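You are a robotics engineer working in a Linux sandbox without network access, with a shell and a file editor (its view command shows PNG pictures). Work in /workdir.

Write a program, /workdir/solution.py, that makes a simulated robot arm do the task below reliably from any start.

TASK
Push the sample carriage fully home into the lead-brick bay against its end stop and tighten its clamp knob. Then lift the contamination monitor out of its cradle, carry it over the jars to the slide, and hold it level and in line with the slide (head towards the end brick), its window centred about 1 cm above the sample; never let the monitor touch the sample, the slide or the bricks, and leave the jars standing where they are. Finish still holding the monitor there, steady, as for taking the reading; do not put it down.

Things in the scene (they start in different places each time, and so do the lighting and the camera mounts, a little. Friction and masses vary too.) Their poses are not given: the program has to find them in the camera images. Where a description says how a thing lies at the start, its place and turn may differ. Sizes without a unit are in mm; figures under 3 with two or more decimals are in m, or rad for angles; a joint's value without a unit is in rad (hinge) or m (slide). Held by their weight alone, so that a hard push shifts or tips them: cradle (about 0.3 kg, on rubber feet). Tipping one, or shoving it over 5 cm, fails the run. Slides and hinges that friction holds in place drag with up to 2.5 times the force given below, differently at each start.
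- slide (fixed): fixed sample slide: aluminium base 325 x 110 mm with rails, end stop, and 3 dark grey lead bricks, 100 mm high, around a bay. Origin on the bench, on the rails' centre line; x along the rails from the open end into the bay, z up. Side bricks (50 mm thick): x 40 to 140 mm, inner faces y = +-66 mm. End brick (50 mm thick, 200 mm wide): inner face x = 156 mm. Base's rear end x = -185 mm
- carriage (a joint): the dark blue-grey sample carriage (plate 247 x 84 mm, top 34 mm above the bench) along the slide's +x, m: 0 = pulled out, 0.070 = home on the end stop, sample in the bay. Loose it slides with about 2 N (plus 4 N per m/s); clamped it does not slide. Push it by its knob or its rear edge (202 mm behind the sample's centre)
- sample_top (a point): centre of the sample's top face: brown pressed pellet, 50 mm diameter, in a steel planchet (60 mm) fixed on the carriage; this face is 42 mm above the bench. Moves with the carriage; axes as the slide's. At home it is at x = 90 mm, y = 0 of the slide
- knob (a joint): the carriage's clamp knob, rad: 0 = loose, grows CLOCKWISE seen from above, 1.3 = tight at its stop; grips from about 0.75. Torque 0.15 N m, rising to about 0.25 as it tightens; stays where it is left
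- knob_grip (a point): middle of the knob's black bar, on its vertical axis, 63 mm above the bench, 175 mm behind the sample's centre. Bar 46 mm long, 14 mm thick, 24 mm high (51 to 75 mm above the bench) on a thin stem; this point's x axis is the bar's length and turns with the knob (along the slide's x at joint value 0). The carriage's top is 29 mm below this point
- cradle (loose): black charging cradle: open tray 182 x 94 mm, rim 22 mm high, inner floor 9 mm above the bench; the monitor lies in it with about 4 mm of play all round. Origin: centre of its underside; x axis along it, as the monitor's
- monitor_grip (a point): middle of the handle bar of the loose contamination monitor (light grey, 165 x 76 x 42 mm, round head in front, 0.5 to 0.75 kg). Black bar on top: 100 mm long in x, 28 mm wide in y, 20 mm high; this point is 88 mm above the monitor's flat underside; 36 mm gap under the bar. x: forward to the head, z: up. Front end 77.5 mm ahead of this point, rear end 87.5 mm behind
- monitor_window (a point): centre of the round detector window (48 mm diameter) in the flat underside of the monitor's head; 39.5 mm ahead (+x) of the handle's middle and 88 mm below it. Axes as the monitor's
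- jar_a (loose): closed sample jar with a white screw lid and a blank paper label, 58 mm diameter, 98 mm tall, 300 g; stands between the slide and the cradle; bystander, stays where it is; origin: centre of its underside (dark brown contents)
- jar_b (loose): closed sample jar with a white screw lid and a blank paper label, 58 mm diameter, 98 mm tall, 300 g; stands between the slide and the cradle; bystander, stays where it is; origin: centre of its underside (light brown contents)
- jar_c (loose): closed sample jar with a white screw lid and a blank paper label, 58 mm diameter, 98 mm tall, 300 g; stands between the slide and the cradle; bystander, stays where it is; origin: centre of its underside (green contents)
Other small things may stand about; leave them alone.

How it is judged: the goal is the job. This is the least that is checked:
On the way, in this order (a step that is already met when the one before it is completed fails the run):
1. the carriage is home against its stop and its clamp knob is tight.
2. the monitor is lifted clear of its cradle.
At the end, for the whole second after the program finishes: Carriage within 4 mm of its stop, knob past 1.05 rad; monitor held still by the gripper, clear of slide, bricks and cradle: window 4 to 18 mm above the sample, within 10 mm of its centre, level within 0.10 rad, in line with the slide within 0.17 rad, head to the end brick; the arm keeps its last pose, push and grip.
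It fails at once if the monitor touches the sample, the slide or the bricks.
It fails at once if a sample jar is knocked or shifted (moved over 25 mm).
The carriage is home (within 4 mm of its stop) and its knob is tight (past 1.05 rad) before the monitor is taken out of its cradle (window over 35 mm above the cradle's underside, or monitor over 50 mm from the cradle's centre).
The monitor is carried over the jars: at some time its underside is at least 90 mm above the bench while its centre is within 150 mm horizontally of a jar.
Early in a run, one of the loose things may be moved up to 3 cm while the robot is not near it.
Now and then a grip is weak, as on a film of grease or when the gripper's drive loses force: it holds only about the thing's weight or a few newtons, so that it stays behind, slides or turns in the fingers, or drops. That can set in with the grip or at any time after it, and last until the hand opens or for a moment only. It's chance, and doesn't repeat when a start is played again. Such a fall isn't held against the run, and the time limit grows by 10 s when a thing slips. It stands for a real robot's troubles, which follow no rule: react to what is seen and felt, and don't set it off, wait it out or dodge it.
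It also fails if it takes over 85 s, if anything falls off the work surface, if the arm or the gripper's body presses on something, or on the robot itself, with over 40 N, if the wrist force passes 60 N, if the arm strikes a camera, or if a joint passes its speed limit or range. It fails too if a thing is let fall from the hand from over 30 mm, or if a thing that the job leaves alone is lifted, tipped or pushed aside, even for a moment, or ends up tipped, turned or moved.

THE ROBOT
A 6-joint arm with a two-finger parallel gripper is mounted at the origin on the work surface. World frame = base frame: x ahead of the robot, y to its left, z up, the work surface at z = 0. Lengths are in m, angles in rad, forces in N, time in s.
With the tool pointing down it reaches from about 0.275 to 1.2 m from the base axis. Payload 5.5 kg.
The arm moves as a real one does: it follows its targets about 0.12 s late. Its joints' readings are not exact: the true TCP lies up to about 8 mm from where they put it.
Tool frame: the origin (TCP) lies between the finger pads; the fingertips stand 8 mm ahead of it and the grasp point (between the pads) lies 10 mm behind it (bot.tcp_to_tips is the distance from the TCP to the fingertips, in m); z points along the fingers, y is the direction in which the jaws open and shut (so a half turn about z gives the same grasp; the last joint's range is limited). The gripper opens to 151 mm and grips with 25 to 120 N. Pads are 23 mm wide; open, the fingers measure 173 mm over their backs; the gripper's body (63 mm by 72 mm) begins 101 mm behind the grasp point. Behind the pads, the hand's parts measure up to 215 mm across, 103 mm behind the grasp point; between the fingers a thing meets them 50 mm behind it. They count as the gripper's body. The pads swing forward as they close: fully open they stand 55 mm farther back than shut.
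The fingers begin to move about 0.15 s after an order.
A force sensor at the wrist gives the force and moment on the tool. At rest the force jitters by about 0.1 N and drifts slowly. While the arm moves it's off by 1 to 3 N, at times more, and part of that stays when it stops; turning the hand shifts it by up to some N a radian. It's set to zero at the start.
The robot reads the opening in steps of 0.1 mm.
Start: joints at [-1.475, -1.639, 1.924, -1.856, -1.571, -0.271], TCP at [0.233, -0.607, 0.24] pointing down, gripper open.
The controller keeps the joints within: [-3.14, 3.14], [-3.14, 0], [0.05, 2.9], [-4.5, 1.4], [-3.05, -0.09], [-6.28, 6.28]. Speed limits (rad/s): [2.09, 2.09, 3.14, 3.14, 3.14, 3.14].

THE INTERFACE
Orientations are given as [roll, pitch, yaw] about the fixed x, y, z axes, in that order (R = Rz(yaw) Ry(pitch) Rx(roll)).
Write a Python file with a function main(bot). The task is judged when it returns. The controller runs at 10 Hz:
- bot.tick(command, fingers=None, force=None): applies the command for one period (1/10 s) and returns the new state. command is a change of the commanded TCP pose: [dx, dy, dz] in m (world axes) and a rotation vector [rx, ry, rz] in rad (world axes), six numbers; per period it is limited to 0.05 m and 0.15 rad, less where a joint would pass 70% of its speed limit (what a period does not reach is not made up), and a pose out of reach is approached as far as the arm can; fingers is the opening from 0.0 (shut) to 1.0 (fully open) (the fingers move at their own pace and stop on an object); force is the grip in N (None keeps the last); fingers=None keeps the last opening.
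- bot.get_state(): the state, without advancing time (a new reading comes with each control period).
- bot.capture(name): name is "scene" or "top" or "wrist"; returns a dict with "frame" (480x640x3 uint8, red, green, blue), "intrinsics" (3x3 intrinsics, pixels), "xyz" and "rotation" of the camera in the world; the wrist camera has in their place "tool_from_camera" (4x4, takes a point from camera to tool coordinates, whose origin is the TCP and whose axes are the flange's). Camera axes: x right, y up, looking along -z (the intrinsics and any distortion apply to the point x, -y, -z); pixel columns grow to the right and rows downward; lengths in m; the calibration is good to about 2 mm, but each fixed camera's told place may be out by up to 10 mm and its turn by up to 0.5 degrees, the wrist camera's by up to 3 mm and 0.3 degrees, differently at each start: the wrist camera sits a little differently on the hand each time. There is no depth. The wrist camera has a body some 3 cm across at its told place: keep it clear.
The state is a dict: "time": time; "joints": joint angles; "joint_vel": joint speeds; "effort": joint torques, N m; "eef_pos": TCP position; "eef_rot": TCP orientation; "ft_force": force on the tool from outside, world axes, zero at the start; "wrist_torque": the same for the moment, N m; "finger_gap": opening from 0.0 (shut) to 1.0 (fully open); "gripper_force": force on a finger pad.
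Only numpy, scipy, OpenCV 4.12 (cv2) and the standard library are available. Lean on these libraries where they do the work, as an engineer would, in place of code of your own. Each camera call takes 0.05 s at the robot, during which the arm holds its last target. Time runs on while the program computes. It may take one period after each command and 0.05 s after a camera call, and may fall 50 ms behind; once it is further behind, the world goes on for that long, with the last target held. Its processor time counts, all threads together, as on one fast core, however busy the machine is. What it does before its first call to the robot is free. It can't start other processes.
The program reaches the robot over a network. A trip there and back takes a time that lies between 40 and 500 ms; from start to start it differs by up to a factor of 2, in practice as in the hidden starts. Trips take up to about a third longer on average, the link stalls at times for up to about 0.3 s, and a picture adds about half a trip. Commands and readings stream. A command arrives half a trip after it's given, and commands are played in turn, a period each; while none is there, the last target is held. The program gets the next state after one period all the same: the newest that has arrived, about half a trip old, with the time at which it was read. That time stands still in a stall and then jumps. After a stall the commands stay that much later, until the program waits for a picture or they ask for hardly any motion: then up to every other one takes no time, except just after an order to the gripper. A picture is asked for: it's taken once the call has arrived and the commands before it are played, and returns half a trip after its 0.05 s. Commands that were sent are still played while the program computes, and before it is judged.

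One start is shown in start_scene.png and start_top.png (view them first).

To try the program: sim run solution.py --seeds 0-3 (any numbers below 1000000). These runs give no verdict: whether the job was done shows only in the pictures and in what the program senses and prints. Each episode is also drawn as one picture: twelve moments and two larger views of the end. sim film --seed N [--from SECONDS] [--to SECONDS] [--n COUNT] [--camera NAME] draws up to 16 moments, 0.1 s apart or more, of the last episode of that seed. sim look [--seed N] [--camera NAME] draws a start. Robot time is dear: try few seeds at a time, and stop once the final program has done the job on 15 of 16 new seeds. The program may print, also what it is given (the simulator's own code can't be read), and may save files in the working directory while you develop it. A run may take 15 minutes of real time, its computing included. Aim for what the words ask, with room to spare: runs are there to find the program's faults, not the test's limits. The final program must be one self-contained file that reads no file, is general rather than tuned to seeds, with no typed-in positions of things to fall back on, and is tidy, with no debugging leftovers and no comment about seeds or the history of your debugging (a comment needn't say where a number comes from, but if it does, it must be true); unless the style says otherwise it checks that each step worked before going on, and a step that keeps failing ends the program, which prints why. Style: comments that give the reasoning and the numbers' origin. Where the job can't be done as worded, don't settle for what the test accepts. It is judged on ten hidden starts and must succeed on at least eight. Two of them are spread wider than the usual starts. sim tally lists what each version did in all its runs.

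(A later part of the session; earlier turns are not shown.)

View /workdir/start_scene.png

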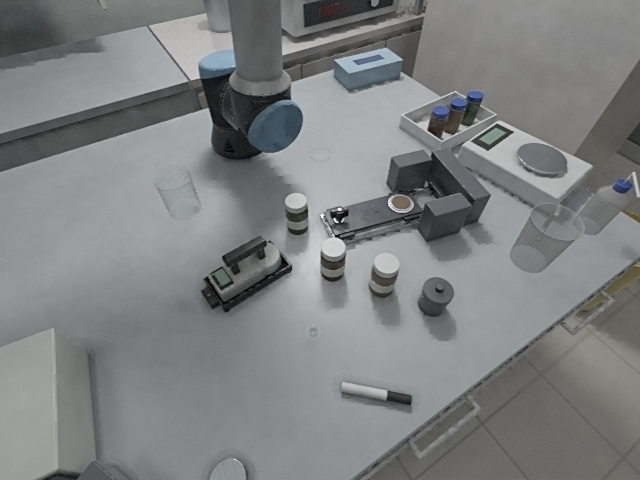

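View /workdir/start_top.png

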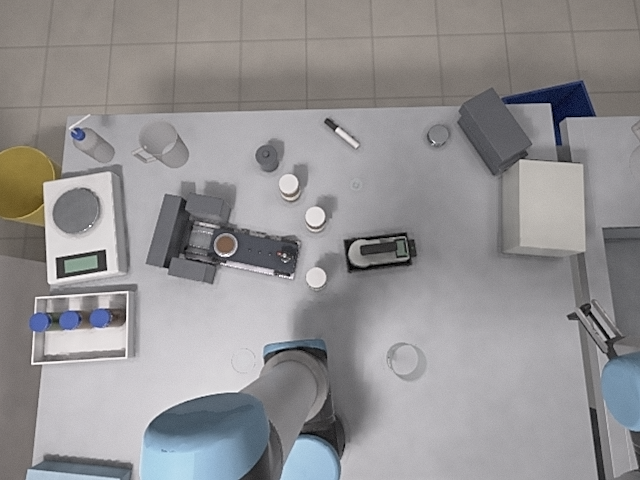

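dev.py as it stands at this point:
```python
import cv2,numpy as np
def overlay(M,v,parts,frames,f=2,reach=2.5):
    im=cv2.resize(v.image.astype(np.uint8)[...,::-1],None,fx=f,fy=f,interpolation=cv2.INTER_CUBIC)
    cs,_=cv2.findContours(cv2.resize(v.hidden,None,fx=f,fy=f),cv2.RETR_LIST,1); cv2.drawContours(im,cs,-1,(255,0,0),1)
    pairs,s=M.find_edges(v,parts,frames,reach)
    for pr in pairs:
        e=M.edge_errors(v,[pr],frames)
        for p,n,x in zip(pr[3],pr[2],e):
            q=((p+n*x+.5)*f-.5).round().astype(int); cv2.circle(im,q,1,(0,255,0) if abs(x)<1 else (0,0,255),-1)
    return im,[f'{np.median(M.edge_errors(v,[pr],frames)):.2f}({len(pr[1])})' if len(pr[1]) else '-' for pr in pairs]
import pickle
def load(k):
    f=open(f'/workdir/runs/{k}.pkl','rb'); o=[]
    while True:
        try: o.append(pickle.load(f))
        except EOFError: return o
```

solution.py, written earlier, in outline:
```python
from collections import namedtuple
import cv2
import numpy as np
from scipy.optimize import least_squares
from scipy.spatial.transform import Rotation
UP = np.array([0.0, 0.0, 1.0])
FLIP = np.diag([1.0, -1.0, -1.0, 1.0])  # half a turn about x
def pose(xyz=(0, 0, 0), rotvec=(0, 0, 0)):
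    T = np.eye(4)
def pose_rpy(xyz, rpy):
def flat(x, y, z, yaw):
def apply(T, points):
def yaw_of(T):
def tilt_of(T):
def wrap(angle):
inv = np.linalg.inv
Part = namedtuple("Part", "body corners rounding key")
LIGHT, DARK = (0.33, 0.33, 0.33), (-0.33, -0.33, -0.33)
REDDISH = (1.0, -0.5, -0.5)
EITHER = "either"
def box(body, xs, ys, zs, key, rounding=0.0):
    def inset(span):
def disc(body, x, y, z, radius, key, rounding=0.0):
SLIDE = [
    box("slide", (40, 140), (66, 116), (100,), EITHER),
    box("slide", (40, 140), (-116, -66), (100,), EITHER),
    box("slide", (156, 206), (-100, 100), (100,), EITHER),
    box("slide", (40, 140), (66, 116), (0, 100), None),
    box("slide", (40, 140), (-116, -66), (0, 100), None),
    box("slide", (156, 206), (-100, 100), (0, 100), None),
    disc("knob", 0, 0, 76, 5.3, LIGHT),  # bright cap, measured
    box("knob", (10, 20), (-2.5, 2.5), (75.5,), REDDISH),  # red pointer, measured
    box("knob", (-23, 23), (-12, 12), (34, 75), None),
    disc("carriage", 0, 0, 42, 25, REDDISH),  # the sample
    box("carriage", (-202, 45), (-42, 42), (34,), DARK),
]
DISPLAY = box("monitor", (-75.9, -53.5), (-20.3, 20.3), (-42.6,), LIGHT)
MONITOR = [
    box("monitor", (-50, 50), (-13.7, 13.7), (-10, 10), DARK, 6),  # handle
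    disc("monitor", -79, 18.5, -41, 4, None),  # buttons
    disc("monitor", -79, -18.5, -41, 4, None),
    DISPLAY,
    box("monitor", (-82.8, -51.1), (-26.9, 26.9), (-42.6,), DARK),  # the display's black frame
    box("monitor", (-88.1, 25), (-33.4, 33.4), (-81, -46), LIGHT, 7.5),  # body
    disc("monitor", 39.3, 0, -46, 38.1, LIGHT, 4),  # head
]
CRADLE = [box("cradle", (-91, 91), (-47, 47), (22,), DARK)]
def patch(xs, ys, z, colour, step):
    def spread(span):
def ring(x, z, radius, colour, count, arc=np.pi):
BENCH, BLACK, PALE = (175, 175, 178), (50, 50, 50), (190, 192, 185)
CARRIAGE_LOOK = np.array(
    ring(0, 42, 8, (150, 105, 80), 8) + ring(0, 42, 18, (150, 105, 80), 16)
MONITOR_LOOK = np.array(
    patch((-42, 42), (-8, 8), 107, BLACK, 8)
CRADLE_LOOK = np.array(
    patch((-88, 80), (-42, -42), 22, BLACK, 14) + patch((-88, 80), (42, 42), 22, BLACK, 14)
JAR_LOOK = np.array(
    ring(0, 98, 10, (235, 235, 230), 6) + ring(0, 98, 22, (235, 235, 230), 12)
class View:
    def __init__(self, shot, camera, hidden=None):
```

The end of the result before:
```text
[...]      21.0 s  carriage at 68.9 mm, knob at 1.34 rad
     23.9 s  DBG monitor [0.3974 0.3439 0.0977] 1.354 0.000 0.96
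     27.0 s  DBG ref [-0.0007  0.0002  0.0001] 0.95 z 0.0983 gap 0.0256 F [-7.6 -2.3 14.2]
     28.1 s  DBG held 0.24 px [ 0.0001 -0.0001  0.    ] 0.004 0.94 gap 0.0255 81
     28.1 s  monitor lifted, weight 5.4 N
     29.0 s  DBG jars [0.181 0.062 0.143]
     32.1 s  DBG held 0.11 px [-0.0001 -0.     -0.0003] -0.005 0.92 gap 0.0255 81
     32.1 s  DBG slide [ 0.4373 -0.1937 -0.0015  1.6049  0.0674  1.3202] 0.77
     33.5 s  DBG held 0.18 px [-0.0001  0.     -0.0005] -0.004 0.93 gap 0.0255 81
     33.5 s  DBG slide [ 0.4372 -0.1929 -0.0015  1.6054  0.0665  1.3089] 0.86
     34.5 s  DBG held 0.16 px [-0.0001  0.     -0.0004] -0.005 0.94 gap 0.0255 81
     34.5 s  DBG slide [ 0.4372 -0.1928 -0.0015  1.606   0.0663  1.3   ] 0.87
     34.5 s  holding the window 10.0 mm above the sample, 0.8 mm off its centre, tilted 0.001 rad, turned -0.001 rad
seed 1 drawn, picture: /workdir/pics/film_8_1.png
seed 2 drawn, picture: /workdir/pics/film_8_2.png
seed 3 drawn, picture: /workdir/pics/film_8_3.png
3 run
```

```bash
cd /workdir; cat > tr.py <<'E'
import dev,sys,numpy as np
np.set_printoptions(precision=2,suppress=True,linewidth=160)
for n,c,s in dev.load(sys.argv[1]):
    if float(sys.argv[2])<=s['time']<=float(sys.argv[3]): print(f"{n:5} {s['time']:.2f}",s['eef_pos']*1000,s['ft_force'],s['wrist_torque'],f"{s['finger_gap']*151:.1f} {s['gripper_force']:.0f}")
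E
python3 tr.py 2 31.5 35.5; echo; python3 tr.py 1 26 30
```

View /workdir/pics/film_8_2.png

```text
tick  31.52 [501.61 120.24 198.79] [-0.34  0.31 -5.73] [ 0.08 -0.02  0.  ] 25.5 81
tick  31.62 [499.6  143.21 198.83] [ 0.32 -1.64 -5.84] [ 0.09 -0.01 -0.  ] 25.5 81
tick  31.73 [497.83 163.94 198.85] [-0.19 -0.19 -5.06] [ 0.09 -0.    0.  ] 25.5 81
tick  31.82 [496.17 182.38 198.79] [ 0.95 -0.45 -6.  ] [ 0.12 -0.01 -0.  ] 25.5 81
tick  31.93 [494.78 198.32 198.79] [ 0.07  0.76 -6.4 ] [0.14 0.   0.  ] 25.5 81
tick  32.02 [493.57 211.58 198.79] [-0.61  0.86 -5.8 ] [0.13 0.01 0.01] 25.5 81
tick  32.12 [492.68 221.92 198.85] [-0.6  -0.03 -6.41] [ 0.15 -0.01  0.01] 25.5 81
tick  32.23 [492.04 229.28 198.77] [-0.16  0.57 -5.99] [ 0.14  0.01 -0.01] 25.5 81
tick  32.33 [491.66 233.58 198.8 ] [ 0.06  0.96 -5.71] [ 0.13  0.01 -0.  ] 25.5 81
tick  32.42 [491.44 235.29 198.71] [-0.03  0.06 -6.07] [0.09 0.01 0.  ] 25.5 81
tick  32.48 [491.46 235.56 198.79] [-0.23 -0.02 -5.88] [ 0.05 -0.01 -0.02] 25.5 81
wrist 32.68 [491.48 235.75 198.81] [-0.3  -0.36 -6.  ] [ 0.02 -0.01  0.  ] 25.5 81
tick  32.84 [491.43 235.76 198.74] [-0.34 -0.06 -5.97] [ 0.02 -0.02 -0.  ] 25.5 81
tick  32.94 [491.52 235.76 198.36] [-0.33 -0.5  -5.93] [ 0.02 -0.02  0.01] 25.5 81
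tick  33.04 [491.62 235.77 196.38] [-0.18 -0.11 -5.21] [0.01 0.   0.01] 25.5 81
tick  33.14 [491.69 235.68 192.06] [-0.03 -0.45 -5.97] [ 0.02 -0.02  0.01] 25.5 81
tick  33.23 [491.7  235.62 186.15] [ 0.13 -0.55 -6.07] [0.01 0.01 0.02] 25.5 81
tick  33.34 [491.71 235.57 177.39] [ 0.54  0.97 -5.57] [ 0.01 -0.03 -0.  ] 25.5 81
tick  33.44 [491.7  235.41 168.55] [ 0.26  0.02 -5.34] [ 0.   -0.01  0.  ] 25.5 81
tick  33.54 [491.64 235.33 159.75] [-0.86  0.03 -5.72] [0.01 0.01 0.  ] 25.5 81
tick  33.64 [491.61 235.25 151.93] [-0.5   0.63 -6.23] [0.02 0.01 0.02] 25.5 81
tick  33.74 [491.62 235.2  145.91] [-0.51 -0.69 -6.72] [ 0.02  0.02 -0.01] 25.5 81
tick  33.83 [491.54 235.1  142.29] [-0.74 -0.19 -6.39] [0.02 0.01 0.  ] 25.5 81
tick  33.94 [491.58 235.11 140.6 ] [ 0.05 -0.59 -4.79] [ 0.01 -0.01 -0.  ] 25.5 80
tick  34.04 [491.64 235.11 140.27] [ 0.09 -0.09 -6.05] [ 0.03  0.   -0.01] 24.9 88
wrist 34.22 [491.73 235.16 140.31] [ 0.14 -0.07 -6.15] [0.03 0.03 0.01] 24.9 88
tick  34.46 [491.71 235.14 140.3 ] [ 0.01 -0.28 -6.  ] [ 0.01 -0.    0.  ] 24.9 88
tick  34.47 [491.77 235.09 140.33] [ 0.06 -0.14 -5.96] [-0.01  0.03  0.  ] 24.9 88
tick  34.66 [491.66 235.12 139.04] [-0.31  0.   -6.02] [ 0.01  0.04 -0.  ] 24.9 88
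tick  34.76 [491.86 235.15 137.38] [-0.29  0.05 -5.51] [ 0.02 -0.02 -0.02] 24.9 88
tick  34.86 [491.73 235.18 133.59] [ 0.06 -0.47 -5.87] [ 0.02 -0.03  0.01] 24.9 88
tick  34.96 [491.61 235.12 129.41] [-0.23  0.2  -6.3 ] [ 0.01 -0.04 -0.  ] 24.9 88
tick  35.06 [491.51 235.1  126.48] [-0.4  -0.25 -6.83] [ 0.   -0.05  0.02] 24.9 88
tick  35.16 [491.45 235.09 125.28] [-0.18 -0.28 -6.41] [ 0.   -0.05  0.01] 24.9 88
wrist 35.41 [491.55 235.13 125.1 ] [-0.   -0.1  -5.99] [ 0.01 -0.03  0.  ] 24.9 88

tick  26.07 [528.34 355.12  81.18] [0.06 0.02 0.16] [ 0.   -0.03  0.  ] 41.9 0
tick  26.18 [528.28 355.12  81.14] [-0.01  0.11  0.09] [-0.02 -0.01  0.  ] 41.9 0
tick  26.27 [528.26 355.11  81.11] [0.13 0.11 0.09] [ 0.02 -0.02 -0.02] 35.7 0
tick  26.38 [528.42 355.27  81.61] [-5.75 -0.36 10.29] [-0.22  2.2  -0.04] 25.6 80
tick  26.48 [528.42 355.3   81.64] [-5.97 -0.7  10.75] [-0.37  2.17 -0.07] 25.6 80
tick  26.57 [528.34 355.31  81.55] [-5.93 -0.79 10.42] [-0.28  2.17 -0.09] 25.6 80
wrist 26.77 [528.37 355.3   81.58] [-6.02 -0.74 10.29] [-0.29  2.19 -0.07] 25.6 80
tick  26.87 [528.34 355.27  81.52] [-5.86 -0.85 10.38] [-0.29  2.17 -0.07] 25.6 80
tick  26.98 [528.32 355.31  81.72] [-1.85  0.99  1.38] [ 0.33  0.55 -0.07] 25.6 79
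tick  27.07 [527.92 355.08  82.49] [-0.15  0.8  -4.18] [ 0.15 -0.07 -0.01] 25.6 76
tick  27.18 [527.89 355.    85.63] [-0.43  0.3  -3.79] [0.01 0.06 0.  ] 25.6 68
tick  27.27 [527.88 354.99  90.16] [-0.27  0.26 -2.95] [0.03 0.15 0.  ] 25.6 59
tick  27.38 [527.95 355.07  94.91] [-1.18  0.3  -2.15] [0.06 0.23 0.  ] 24.4 73
tick  27.48 [528.01 355.1   98.58] [-1.28  0.31 -2.12] [0.09 0.33 0.01] 23.8 74
tick  27.57 [528.06 355.14 100.41] [-1.    0.41 -1.74] [ 0.11  0.36 -0.01] 23.6 74
tick  27.68 [528.06 355.11 100.83] [-0.62  0.45 -1.96] [0.23 0.19 0.  ] 23.4 74
wrist 27.88 [528.06 355.11 100.92] [-0.75  0.72 -2.35] [ 0.26  0.13 -0.02] 23.4 74
tick  27.97 [528.02 355.12 100.92] [-0.61  0.74 -2.3 ] [ 0.28  0.13 -0.02] 23.4 74
tick  28.07 [528.07 355.13 100.97] [-0.66  0.73 -2.04] [ 0.29  0.13 -0.01] 23.4 74
tick  28.18 [528.02 355.11 100.91] [-0.47  0.55 -2.15] [ 0.25  0.11 -0.01] 23.4 74
tick  28.27 [528.04 355.16 100.94] [-0.59  0.61 -2.16] [ 0.27  0.12 -0.01] 23.4 74
tick  28.38 [527.94 355.22 101.12] [-0.99 -0.56 -2.23] [-0.12  0.27  0.01] 23.4 74
tick  28.48 [527.99 355.42 101.9 ] [-0.9  -1.08 -1.41] [-0.32  0.37  0.03] 23.3 74
tick  28.57 [528.22 355.73 102.72] [-1.55 -1.43 -1.06] [-0.47  0.53  0.01] 23.2 74
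tick  28.67 [528.23 355.8  102.6 ] [-3.87 -3.05  4.13] [-1.11  1.35  0.03] 23.2 75
tick  28.77 [528.38 355.79 102.52] [-5.84 -2.94 10.11] [-1.12  2.28  0.  ] 23.2 76
tick  28.88 [528.57 356.   102.36] [-6.34 -1.75 11.31] [-0.63  2.4  -0.01] 23.2 76
tick  28.98 [528.33 355.94 101.86] [-0.25  0.02 -0.21] [ 0.    0.02 -0.  ] 30.9 0
tick  29.07 [528.47 356.   101.87] [-0.13 -0.07  0.2 ] [ 0.03 -0.03 -0.02] 46.8 0
tick  29.18 [528.49 355.95 101.86] [-0.25  0.01  0.15] [ 0.02 -0.02  0.  ] 56.0 0
tick  29.27 [528.51 355.92 101.8 ] [-0.09  0.17  0.06] [ 0.02 -0.03  0.01] 56.0 0
tick  29.38 [528.38 355.93 102.55] [-0.22  0.65 -0.29] [ 0.   -0.04 -0.  ] 56.0 0
tick  29.48 [528.23 355.87 106.3 ] [-0.61  0.12 -1.42] [-0.01  0.   -0.  ] 56.0 0
tick  29.57 [528.27 355.83 115.73] [ 0.75 -0.04 -1.64] [ 0.01 -0.02 -0.01] 56.0 0
tick  29.68 [528.41 355.88 130.49] [ 0.81  0.27 -1.33] [ 0.01 -0.03 -0.02] 56.0 0
tick  29.77 [528.53 355.99 148.32] [-1.79  0.33  0.38] [ 0.01 -0.03  0.01] 56.0 0
tick  29.88 [528.74 356.04 166.58] [-0.17  0.62  1.17] [ 0.02 -0.03 -0.01] 56.0 0
tick  29.97 [528.83 356.07 181.29] [0.99 0.68 1.24] [ 0.02 -0.03 -0.01] 56.0 0
```

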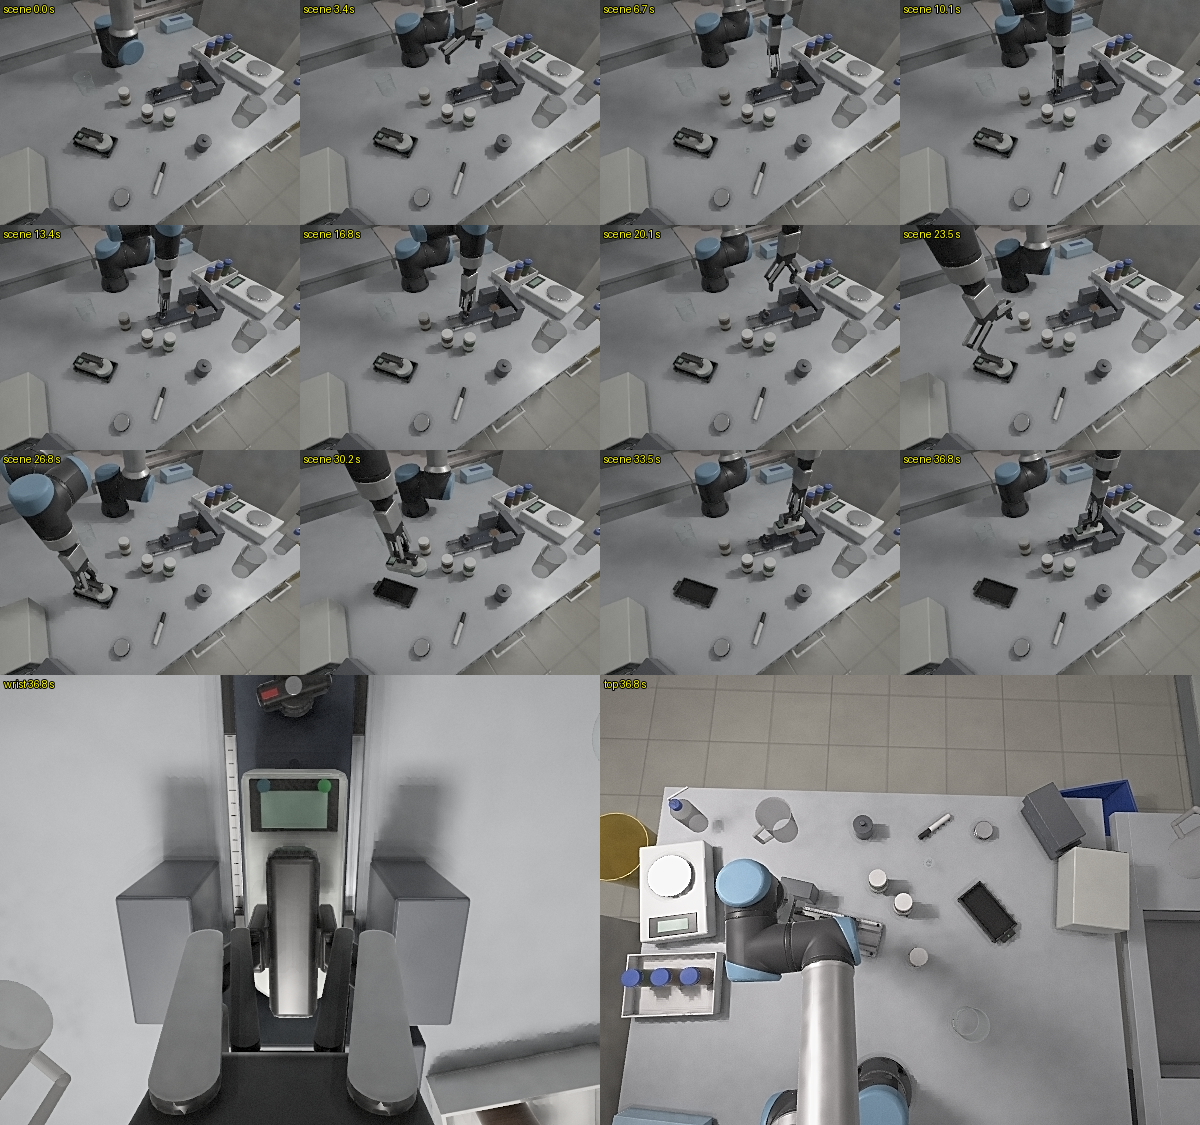

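```bash
cd /workdir; cat > t5.py <<'E'
from solution import *
import solution as S,dev,sys
np.set_printoptions(precision=4,suppress=True,linewidth=160)
ims=[]
for k in sys.argv[1:]:
    L=[x for x in dev.load(k) if x[0]!='tick']; top=View(L[0][1],pose_rpy(L[0][1]['xyz'],L[0][1]['rotation']))
    car=best_match(top, CARRIAGE_LOOK, BENCH_X, BENCH_Y, 0.005, ALL_YAWS)[1]
    J=Job.__new__(Job); J.say=lambda t:0
    for i in (1,3 if k!='0' else 4):
        n,c,s=L[i];T=pose_rpy(s['eef_pos'],s['eef_rot']); v=View(c,T@c['tool_from_camera'],[apply(T,x) for x in hand_outline(s['finger_gap']*FULL_GAP)])
        J.slide=p=J.measure_slide(v,car if i==1 else [*(J.slide[:2]+.09*np.array([np.cos(J.slide[3]),np.sin(J.slide[3])])),J.slide[3]])
        im,r=dev.overlay(S,v,SLIDE,slide_frames(p),3); print(k,p,fit(v,SLIDE,slide_frames,p,[1e-4]*6,(2.5,))[1].round(2),r)
        if i>1: ims.append(im[:900,100:1700])
cv2.imwrite('m.png',np.vstack(ims[-2:]))
E
python3 t5.py 0 1 2 3
```

View /workdir/m.png

```text
0 [ 0.4971  0.1729 -0.0023  1.3235  0.0002  0.1834] 0.74 ['0.35(54)', '0.42(80)', '0.51(81)', '0.26(32)', '0.05(5)', '-0.07(27)', '-0.33(76)']
0 [ 0.4975  0.173  -0.0024  1.3228  0.069   1.3309] 0.69 ['0.45(52)', '0.22(74)', '0.42(78)', '0.35(31)', '-0.17(5)', '0.13(25)', '-0.14(53)']
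1 [ 0.586  -0.2437 -0.0019  1.7895  0.0228  0.0838] 0.73 ['0.43(59)', '0.44(72)', '0.67(67)', '0.13(32)', '0.06(6)', '-0.13(26)', '-0.17(69)']
1 [ 0.5861 -0.2437 -0.0024  1.789   0.0692  1.3355] 0.72 ['0.31(58)', '0.44(78)', '0.27(70)', '0.22(32)', '-0.37(5)', '0.14(30)', '-0.11(58)']
2 [ 0.4848  0.1869 -0.0028  1.3577  0.0194  0.1205] 0.74 ['0.34(45)', '0.31(70)', '0.12(57)', '-0.01(32)', '0.06(5)', '-0.00(24)', '-0.18(71)']
2 [ 0.4849  0.1871 -0.0028  1.3569  0.0698  1.3328] 0.68 ['0.54(48)', '0.35(77)', '0.20(70)', '0.13(32)', '-0.02(5)', '0.11(31)', '-0.18(56)']
3 [ 0.4376 -0.1958 -0.0015  1.6056  0.017   0.2152] 0.71 ['0.05(54)', '0.32(62)', '0.64(57)', '0.15(32)', '0.16(6)', '-0.09(28)', '-0.37(70)']
3 [ 0.4381 -0.1956 -0.0024  1.6048  0.0689  1.3404] 0.59 ['0.18(54)', '0.10(64)', '0.34(65)', '0.28(32)', '-0.02(6)', '-0.24(19)', '-0.43(44)']
```

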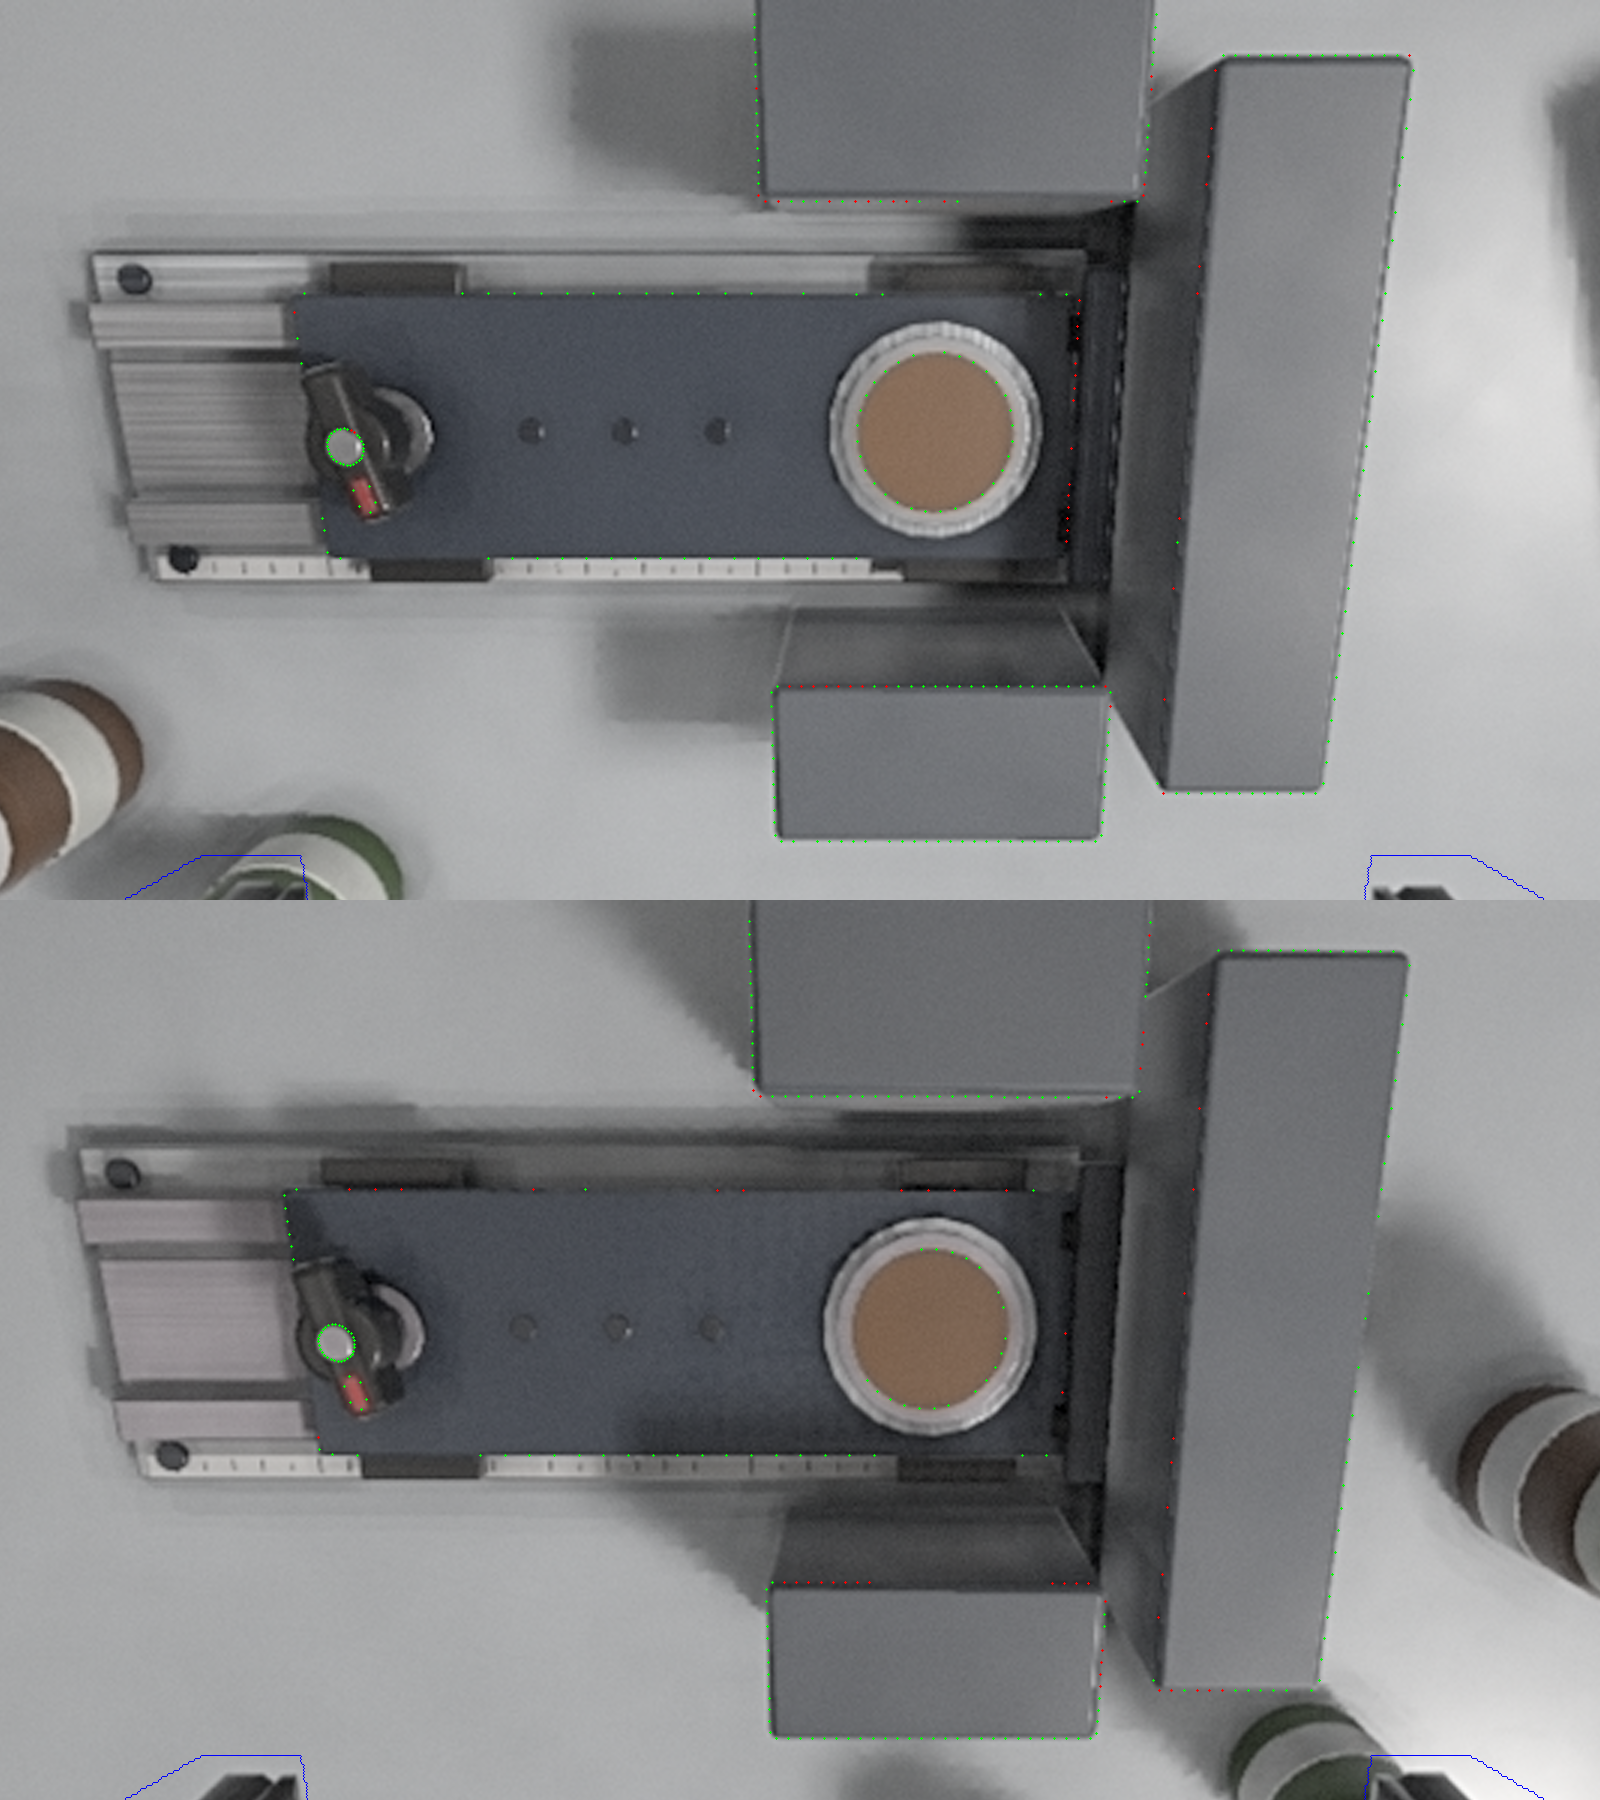

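```bash
cd /workdir; cat > t6.py <<'E'
from solution import *
import solution as S,dev,sys
np.set_printoptions(precision=4,suppress=True,linewidth=160)
B=[((40,140),(66,116)),((40,140),(-116,-66)),((156,206),(-100,100))]
rest=SLIDE[6:9]+[disc("carriage",0,0,42,25,(1,0,-1)),SLIDE[10]]
var={'old':SLIDE,'nobrick':SLIDE[3:6]+rest}
for r in (1.5,2.5): var[f'full{r}']=[box('slide',*b,(0,100),EITHER,r) for b in B]+rest; var[f'slab{r}']=[box('slide',*b,(100-2*r,100),EITHER,r) for b in B]+SLIDE[3:6]+rest
for k in sys.argv[1:]:
    L=[x for x in dev.load(k) if x[0]!='tick']; top=View(L[0][1],pose_rpy(L[0][1]['xyz'],L[0][1]['rotation']))
    car=best_match(top, CARRIAGE_LOOK, BENCH_X, BENCH_Y, 0.005, ALL_YAWS)[1]
    J=Job.__new__(Job); J.say=lambda t:0
    for i in (1,3 if k!='0' else 4,-1):
        n,c,s=L[i];T=pose_rpy(s['eef_pos'],s['eef_rot']); v=View(c,T@c['tool_from_camera'],[apply(T,x) for x in hand_outline(s['finger_gap']*FULL_GAP)])
        if i>0: J.slide=p=J.measure_slide(v,car if i==1 else [*(J.slide[:2]+.09*np.array([np.cos(J.slide[3]),np.sin(J.slide[3])])),J.slide[3]])
        o=''
        for nm,parts in var.items():
            if i<0: parts=[q._replace(key=None) for q in MONITOR]+parts
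            pp,q=fit(v,parts,lambda p:{**slide_frames(p),'monitor':T@inv(GRASP)},p,[.01,.01,.01,.03,.01,.1],(8,5,3,2.5) if i<0 else (3,2.5,2.5)); o+=f'{nm} z{pp[2]*1e3:5.1f} t{pp[4]*1e3:5.1f} q{q:.2f} | '
        print(k,i,o)
E
python3 t6.py 0 1 2 3
```

```text
0 1 old z -2.3 t  0.1 q0.75 | nobrick z -0.2 t  0.3 q0.84 | full1.5 z -1.1 t  0.4 q0.73 | slab1.5 z -1.2 t  0.2 q0.78 | full2.5 z -0.7 t  0.2 q0.79 | slab2.5 z -0.6 t  0.2 q0.78 | 
0 4 old z -2.5 t 68.6 q0.69 | nobrick z  2.7 t 69.8 q0.74 | full1.5 z -1.2 t 69.5 q0.69 | slab1.5 z -0.9 t 69.5 q0.72 | full2.5 z -0.3 t 69.7 q0.76 | slab2.5 z -0.2 t 69.6 q0.70 | 
0 -1 old z -1.9 t 68.0 q0.78 | nobrick z -1.1 t 70.4 q0.83 | full1.5 z -0.4 t 68.3 q0.79 | slab1.5 z -0.4 t 66.0 q0.86 | full2.5 z  0.5 t 69.0 q0.84 | slab2.5 z  0.6 t 68.0 q0.75 | 
1 1 old z -1.9 t 22.8 q0.74 | nobrick z -0.5 t 23.0 q0.82 | full1.5 z -1.4 t 22.8 q0.71 | slab1.5 z -1.3 t 23.0 q0.72 | full2.5 z -0.8 t 22.9 q0.76 | slab2.5 z -0.7 t 23.0 q0.73 | 
1 3 old z -2.4 t 69.2 q0.72 | nobrick z  1.5 t 69.8 q0.75 | full1.5 z -1.3 t 69.5 q0.70 | slab1.5 z -1.2 t 69.5 q0.73 | full2.5 z -0.7 t 69.6 q0.73 | slab2.5 z -0.4 t 69.7 q0.72 | 
1 -1 old z -2.4 t 69.4 q0.84 | nobrick z -0.5 t 71.6 q0.73 | full1.5 z -0.9 t 68.5 q0.83 | slab1.5 z -0.9 t 69.4 q0.85 | full2.5 z -0.0 t 69.2 q0.80 | slab2.5 z  0.0 t 76.3 q0.62 | 
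2 1 old z -2.8 t 19.4 q0.74 | nobrick z -2.2 t 19.5 q0.78 | full1.5 z -2.3 t 19.2 q0.75 | slab1.5 z -2.0 t 19.4 q0.73 | full2.5 z -1.9 t 19.0 q0.76 | slab2.5 z -1.2 t 19.5 q0.72 | 
2 3 old z -3.0 t 69.6 q0.67 | nobrick z  0.5 t 70.2 q0.70 | full1.5 z -1.9 t 69.9 q0.77 | slab1.5 z -1.5 t 70.1 q0.69 | full2.5 z -1.1 t 70.0 q0.77 | slab2.5 z -0.5 t 70.3 q0.68 | 
2 -1 old z -3.3 t 66.4 q0.85 | nobrick z -1.6 t 70.5 q0.77 | full1.5 z -1.9 t 68.7 q0.86 | slab1.5 z -1.8 t 66.4 q0.84 | full2.5 z -1.0 t 69.3 q0.88 | slab2.5 z -0.9 t 66.4 q0.84 | 
3 1 old z -1.5 t 17.0 q0.72 | nobrick z  0.3 t 17.1 q0.74 | full1.5 z -0.8 t 16.8 q0.67 | slab1.5 z -0.7 t 16.9 q0.71 | full2.5 z -0.5 t 16.6 q0.70 | slab2.5 z -0.1 t 16.9 q0.72 | 
3 3 old z -2.7 t 68.4 q0.58 | nobrick z  3.4 t 69.8 q0.69 | full1.5 z -1.2 t 69.3 q0.68 | slab1.5 z -1.1 t 69.3 q0.64 | full2.5 z -0.3 t 69.6 q0.71 | slab2.5 z -0.2 t 69.5 q0.63 | 
3 -1 old z -1.5 t 66.3 q0.90 | nobrick z -0.4 t 69.7 q0.84 | full1.5 z -0.1 t 68.4 q0.73 | slab1.5 z -0.1 t 66.4 q0.88 | full2.5 z  0.8 t 69.1 q0.73 | slab2.5 z  0.9 t 66.4 q0.90 |
```

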